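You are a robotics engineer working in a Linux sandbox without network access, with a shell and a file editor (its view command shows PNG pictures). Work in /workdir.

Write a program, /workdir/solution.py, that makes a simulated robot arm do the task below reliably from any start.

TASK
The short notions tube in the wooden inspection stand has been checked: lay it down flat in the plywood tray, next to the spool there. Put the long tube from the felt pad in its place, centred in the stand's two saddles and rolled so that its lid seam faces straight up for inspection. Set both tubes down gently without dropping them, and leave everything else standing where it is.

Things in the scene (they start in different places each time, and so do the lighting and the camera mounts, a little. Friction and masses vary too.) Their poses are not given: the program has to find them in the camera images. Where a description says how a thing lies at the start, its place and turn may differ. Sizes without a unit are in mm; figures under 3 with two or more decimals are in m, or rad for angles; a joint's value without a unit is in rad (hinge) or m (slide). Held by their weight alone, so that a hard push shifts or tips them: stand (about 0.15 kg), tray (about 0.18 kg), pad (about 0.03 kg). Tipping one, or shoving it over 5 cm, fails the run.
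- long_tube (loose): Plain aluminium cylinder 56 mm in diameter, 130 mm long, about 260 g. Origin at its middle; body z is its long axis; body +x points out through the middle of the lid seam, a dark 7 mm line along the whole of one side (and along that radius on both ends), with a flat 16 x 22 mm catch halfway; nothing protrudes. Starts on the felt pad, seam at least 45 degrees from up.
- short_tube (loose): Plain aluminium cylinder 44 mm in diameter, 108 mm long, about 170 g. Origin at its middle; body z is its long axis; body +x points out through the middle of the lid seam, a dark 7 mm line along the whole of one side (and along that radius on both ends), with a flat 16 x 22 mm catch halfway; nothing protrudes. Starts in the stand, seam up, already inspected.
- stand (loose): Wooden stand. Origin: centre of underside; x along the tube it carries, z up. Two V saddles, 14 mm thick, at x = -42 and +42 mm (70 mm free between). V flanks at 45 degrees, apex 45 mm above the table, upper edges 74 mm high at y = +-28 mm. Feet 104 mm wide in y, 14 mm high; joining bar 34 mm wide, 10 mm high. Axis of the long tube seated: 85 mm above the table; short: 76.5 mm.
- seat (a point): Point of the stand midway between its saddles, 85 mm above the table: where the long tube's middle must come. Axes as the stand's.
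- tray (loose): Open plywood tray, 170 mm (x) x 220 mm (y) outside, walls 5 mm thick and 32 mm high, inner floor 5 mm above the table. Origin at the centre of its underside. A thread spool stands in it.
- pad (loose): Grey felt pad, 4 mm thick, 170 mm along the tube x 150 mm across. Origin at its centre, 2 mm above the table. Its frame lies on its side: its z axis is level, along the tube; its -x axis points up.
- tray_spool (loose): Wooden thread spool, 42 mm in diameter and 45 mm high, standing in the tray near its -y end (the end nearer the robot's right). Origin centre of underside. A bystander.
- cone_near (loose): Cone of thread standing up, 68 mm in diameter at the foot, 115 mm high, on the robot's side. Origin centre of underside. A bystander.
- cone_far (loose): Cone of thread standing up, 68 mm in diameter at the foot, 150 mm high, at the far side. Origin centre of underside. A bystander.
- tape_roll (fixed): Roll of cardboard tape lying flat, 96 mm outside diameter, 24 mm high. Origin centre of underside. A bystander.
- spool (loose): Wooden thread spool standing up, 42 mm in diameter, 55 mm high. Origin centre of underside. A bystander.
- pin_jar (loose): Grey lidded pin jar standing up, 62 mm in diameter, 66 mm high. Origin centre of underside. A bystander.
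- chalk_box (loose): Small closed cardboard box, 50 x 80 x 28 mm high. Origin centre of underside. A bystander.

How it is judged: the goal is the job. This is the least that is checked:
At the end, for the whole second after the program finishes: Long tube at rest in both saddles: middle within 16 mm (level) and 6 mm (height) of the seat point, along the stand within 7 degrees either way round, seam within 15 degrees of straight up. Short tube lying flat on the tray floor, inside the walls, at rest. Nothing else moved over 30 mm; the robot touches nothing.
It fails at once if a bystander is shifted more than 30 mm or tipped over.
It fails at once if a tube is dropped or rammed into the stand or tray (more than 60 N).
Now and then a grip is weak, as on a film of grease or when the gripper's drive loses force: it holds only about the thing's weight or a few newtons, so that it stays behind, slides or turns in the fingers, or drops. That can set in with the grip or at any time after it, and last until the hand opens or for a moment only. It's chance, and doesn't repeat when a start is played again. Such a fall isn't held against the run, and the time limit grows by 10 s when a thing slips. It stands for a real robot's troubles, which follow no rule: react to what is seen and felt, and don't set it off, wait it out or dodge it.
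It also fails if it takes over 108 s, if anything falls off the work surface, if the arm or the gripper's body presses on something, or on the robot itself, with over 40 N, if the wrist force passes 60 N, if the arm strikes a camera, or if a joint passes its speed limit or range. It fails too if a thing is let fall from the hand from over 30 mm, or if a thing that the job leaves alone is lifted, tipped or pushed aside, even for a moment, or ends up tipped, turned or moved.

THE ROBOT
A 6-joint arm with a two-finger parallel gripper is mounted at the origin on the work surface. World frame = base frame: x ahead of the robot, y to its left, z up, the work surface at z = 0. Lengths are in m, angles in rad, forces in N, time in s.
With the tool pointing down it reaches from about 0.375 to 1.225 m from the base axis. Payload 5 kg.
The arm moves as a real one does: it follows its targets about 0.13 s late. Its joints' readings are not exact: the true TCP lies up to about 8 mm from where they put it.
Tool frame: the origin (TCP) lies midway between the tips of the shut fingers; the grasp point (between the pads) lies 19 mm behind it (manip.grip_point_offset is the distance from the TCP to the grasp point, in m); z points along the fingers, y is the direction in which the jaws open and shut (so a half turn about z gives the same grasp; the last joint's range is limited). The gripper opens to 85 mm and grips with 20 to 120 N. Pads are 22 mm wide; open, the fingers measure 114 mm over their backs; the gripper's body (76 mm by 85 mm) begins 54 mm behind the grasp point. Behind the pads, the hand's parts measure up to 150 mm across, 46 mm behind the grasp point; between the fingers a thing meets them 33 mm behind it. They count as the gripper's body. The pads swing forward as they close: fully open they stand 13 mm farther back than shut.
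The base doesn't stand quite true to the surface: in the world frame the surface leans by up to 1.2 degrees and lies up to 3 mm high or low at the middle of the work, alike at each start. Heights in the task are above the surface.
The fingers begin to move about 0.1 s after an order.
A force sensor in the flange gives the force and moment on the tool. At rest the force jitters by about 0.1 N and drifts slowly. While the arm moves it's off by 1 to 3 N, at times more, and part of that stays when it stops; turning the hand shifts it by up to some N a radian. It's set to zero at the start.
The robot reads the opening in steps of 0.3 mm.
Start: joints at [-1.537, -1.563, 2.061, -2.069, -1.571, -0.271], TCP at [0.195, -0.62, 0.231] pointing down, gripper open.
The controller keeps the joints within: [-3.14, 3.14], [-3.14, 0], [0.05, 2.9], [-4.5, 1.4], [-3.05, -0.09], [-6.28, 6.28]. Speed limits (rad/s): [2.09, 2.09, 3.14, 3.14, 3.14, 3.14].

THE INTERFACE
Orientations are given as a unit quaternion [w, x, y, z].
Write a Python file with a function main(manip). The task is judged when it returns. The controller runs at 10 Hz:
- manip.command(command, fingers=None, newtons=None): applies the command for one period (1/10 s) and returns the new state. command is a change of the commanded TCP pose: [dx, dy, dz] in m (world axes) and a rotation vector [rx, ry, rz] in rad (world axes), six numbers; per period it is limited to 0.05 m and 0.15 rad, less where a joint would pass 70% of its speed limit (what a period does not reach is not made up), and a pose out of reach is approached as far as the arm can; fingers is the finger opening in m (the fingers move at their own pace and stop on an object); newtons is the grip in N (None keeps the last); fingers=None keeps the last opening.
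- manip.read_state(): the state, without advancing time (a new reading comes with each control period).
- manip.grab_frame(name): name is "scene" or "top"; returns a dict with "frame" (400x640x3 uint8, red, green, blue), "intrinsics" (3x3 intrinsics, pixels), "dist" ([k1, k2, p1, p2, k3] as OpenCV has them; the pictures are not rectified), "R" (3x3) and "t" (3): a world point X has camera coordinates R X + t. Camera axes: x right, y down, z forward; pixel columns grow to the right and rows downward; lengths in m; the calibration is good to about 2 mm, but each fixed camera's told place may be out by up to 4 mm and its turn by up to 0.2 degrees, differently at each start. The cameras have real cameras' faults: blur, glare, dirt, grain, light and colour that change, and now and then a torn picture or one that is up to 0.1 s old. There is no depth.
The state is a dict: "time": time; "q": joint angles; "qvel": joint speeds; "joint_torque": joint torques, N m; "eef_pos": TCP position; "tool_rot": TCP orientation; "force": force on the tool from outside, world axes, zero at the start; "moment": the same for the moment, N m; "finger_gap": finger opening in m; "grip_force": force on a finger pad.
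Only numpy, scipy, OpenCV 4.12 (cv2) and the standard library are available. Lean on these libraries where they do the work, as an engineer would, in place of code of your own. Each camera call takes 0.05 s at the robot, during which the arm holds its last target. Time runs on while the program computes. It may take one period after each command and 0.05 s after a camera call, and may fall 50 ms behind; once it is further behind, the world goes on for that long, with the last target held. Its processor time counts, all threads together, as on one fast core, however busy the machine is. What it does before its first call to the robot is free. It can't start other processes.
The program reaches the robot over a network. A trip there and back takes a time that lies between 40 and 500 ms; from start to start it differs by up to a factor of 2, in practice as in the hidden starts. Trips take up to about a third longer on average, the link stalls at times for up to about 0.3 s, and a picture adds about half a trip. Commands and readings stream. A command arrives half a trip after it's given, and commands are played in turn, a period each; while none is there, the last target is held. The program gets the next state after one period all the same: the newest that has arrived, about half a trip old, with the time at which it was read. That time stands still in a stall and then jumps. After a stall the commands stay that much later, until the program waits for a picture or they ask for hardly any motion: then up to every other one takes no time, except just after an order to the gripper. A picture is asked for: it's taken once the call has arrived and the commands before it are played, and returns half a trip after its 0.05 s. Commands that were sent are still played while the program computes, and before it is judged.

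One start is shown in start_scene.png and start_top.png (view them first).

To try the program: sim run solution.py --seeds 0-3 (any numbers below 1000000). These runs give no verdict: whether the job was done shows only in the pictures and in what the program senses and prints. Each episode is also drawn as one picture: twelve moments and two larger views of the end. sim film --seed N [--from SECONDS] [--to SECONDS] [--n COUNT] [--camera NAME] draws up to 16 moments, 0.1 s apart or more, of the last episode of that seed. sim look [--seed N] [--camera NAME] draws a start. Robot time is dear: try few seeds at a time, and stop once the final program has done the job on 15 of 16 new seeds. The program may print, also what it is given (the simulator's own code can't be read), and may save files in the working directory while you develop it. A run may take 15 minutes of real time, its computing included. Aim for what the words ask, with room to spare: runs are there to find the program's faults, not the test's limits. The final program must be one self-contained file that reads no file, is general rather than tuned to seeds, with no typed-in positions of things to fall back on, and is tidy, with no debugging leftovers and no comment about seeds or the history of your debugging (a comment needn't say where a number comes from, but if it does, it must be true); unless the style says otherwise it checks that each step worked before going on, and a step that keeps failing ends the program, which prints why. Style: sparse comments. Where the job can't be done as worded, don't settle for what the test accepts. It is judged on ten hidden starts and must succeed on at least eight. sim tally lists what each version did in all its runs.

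View /workdir/start_scene.png

View /workdir/start_top.png

```bash
cd /workdir; ls -la; sim --help; sim run --help; sim look --help; sim film --help; nproc; python3 -c "import cv2,scipy,numpy;print(cv2.__version__,scipy.__version__,numpy.__version__)"; pip list 2>/dev/null
```

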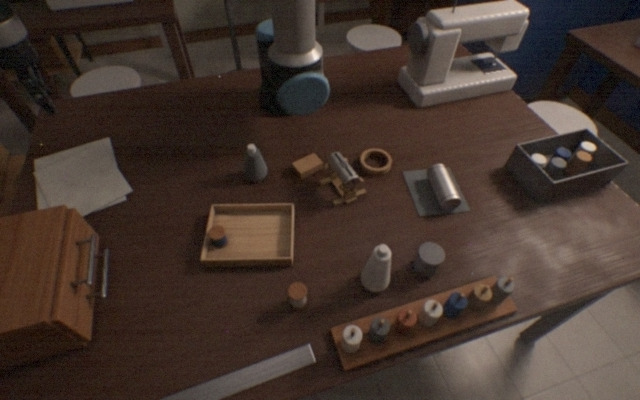

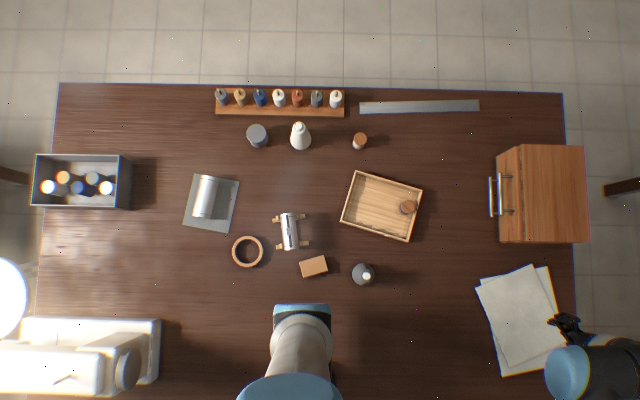

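```text
total 716
drwxr-xr-x  3 agent agent   4096 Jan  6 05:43 .
drwxr-xr-x 23 root  root    4096 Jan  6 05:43 ..
drwxr-xr-x  2 agent agent   4096 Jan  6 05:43 pics
-rw-r--r--  1 agent agent 385840 Jan  1  1970 start_scene.png
-rw-r--r--  1 agent agent 328263 Jan  1  1970 start_top.png
usage: sim [-h] {run,look,film,tally} ...

positional arguments:
  {run,look,film,tally}

options:
  -h, --help            show this help message and exit
usage: sim run [-h] [--seeds SEEDS] [--film] program

positional arguments:
  program

options:
  -h, --help     show this help message and exit
  --seeds SEEDS
  --film
usage: sim look [-h] [--seed SEED] [--camera CAMERA]

options:
  -h, --help       show this help message and exit
  --seed SEED
  --camera CAMERA
usage: sim film [-h] [--seed SEED] [--from START] [--to STOP] [--n N]
                [--camera CAMERA]

options:
  -h, --help       show this help message and exit
  --seed SEED
  --from START
  --to STOP
  --n N
  --camera CAMERA
4
4.12.0 1.16.1 2.3.5
```

```bash
cd /workdir; mkdir -p data; cat > grab.py <<'E'
import numpy as np, pickle, time, os, glob
def main(manip):
    s=manip.read_state(); print(s, manip.grip_point_offset, [a for a in dir(manip) if not a.startswith('_')])
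    out={'scene':[],'top':[]}
    for i in range(5):
        for c in out:
            out[c].append(manip.grab_frame(c)); 
        print(manip.read_state()['time'])
    n=len(glob.glob('data/g*.pkl'))
    pickle.dump(out,open('data/g%02d.pkl'%n,'wb'))
    for c in out:
        f=out[c][0]; print(c,{k:np.round(v,4).tolist() for k,v in f.items() if k!='frame'}, -np.array(f['R']).T@f['t'])
E
sim run grab.py --seeds 0-1; ls data pics; sim tally
```

```text
seed 0: ran (3.97 s)
  peaks (forces smoothed over 0.04 s; joint_speed as a share of its limit): {'wrist_N': 0.04, 'joint_speed': 0.0}
  printed:
    {'time': 0.0, 'q': array([-1.53701568, -1.56330856,  2.06123014, -2.06879417, -1.57080088,
           -0.2710408 ]), 'qvel': array([ 3.89816761e-04, -4.26218587e-04, -2.01857496e-03,  1.10997212e-04,
           -9.79526904e-04, -3.44276425e-05]), 'joint_torque': array([-6.50798480e-01, -4.18612600e+01, -4.17586174e+01, -4.15005410e+00,
           -3.71512468e-02,  7.02427736e-03]), 'eef_pos': array([ 0.19505152, -0.62004563,  0.23133207]), 'tool_rot': array([ 3.13730178e-05,  8.06263870e-01, -5.91556058e-01,  2.17961053e-05]), 'force': array([0., 0., 0.]), 'moment': array([-3.53822738e-05, -4.97839896e-04,  3.01148531e-04]), 'grip_force': 0.0, 'finger_gap': 0.085536} 0.0187 ['PlanningError', 'command', 'grab_frame', 'grip_point_offset', 'read_state']
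    0.4417
    0.9917
    1.525
    2.0833
    2.6
    scene {'intrinsics': [[358.1667, 0.0, 320.3333], [0.0, 358.0, 199.8333], [0.0, 0.0, 1.0]], 'dist': [-0.028, 0.0185, 0.0, 0.0, 0.0], 'R': [[0.3166, 0.9485, 0.0122], [0.7659, -0.248, -0.5933], [-0.5597, 0.1972, -0.8049]], 't': [-0.1447, -0.3673, 1.3044]} [ 1.0570882  -0.21106929  0.83378827]
    top {'intrinsics': [[385.9278, 0.0, 319.6722], [0.0, 385.7611, 204.1333], [0.0, 0.0, 1.0]], 'dist': [-0.0074, -0.0532, -0.0006, 0.0, 0.0362], 'R': [[-0.0059, -1.0, -0.0037], [-0.9875, 0.0064, -0.1577], [0.1577, 0.0028, -0.9875]], 't': [-0.0357, 0.5444, 1.134]} [ 0.35851369 -0.04231306  1.20554224]
seed 1: ran (4.09 s)
  peaks (forces smoothed over 0.04 s; joint_speed as a share of its limit): {'wrist_N': 0.04, 'joint_speed': 0.0}
  printed:
    {'time': 0.0, 'q': array([-1.5369966 , -1.56329108,  2.06120354, -2.06881315, -1.57079549,
           -0.27099035]), 'qvel': array([-0.00037203,  0.00011083, -0.00185609,  0.00052366,  0.00114046,
            0.00092685]), 'joint_torque': array([-6.46989928e-01, -4.18842903e+01, -4.17499250e+01, -4.14744589e+00,
           -1.77437100e-02,  1.63541898e-02]), 'eef_pos': array([ 0.19506563, -0.6200632 ,  0.23133994]), 'tool_rot': array([ 4.07479695e-05,  8.06254590e-01, -5.91568706e-01,  3.26045633e-05]), 'force': array([0., 0., 0.]), 'moment': array([0.00577025, 0.00384661, 0.00217429]), 'grip_force': 0.0, 'finger_gap': 0.085536} 0.0187 ['PlanningError', 'command', 'grab_frame', 'grip_point_offset', 'read_state']
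    0.4417
    1.0167
    1.5917
    2.15
    2.7167
    scene {'intrinsics': [[358.1667, 0.0, 320.3333], [0.0, 358.0, 199.8333], [0.0, 0.0, 1.0]], 'dist': [-0.028, 0.0185, 0.0, 0.0, 0.0], 'R': [[0.3608, 0.9325, 0.0157], [0.7355, -0.2742, -0.6196], [-0.5735, 0.2351, -0.7848]], 't': [-0.1776, -0.3491, 1.2879]} [ 1.05942361 -0.23286027  0.79722878]
    top {'intrinsics': [[385.9278, 0.0, 319.6722], [0.0, 385.7611, 204.1333], [0.0, 0.0, 1.0]], 'dist': [-0.0074, -0.0532, -0.0006, 0.0, 0.0362], 'R': [[-0.02, -0.9998, -0.0085], [-0.9859, 0.0211, -0.1661], [0.1662, 0.005, -0.9861]], 't': [-0.0154, 0.5431, 1.1541]} [ 0.34322925 -0.03262355  1.22807584]
2 run
data:
g00.pkl
g01.pkl

pics:
version 1, grab.py: 2 runs, on seeds 0-1; peak wrist force 0 N, highest fall 0 mm, largest shift of a thing to be left alone 0 mm
The program as it stands hasn't run.
```

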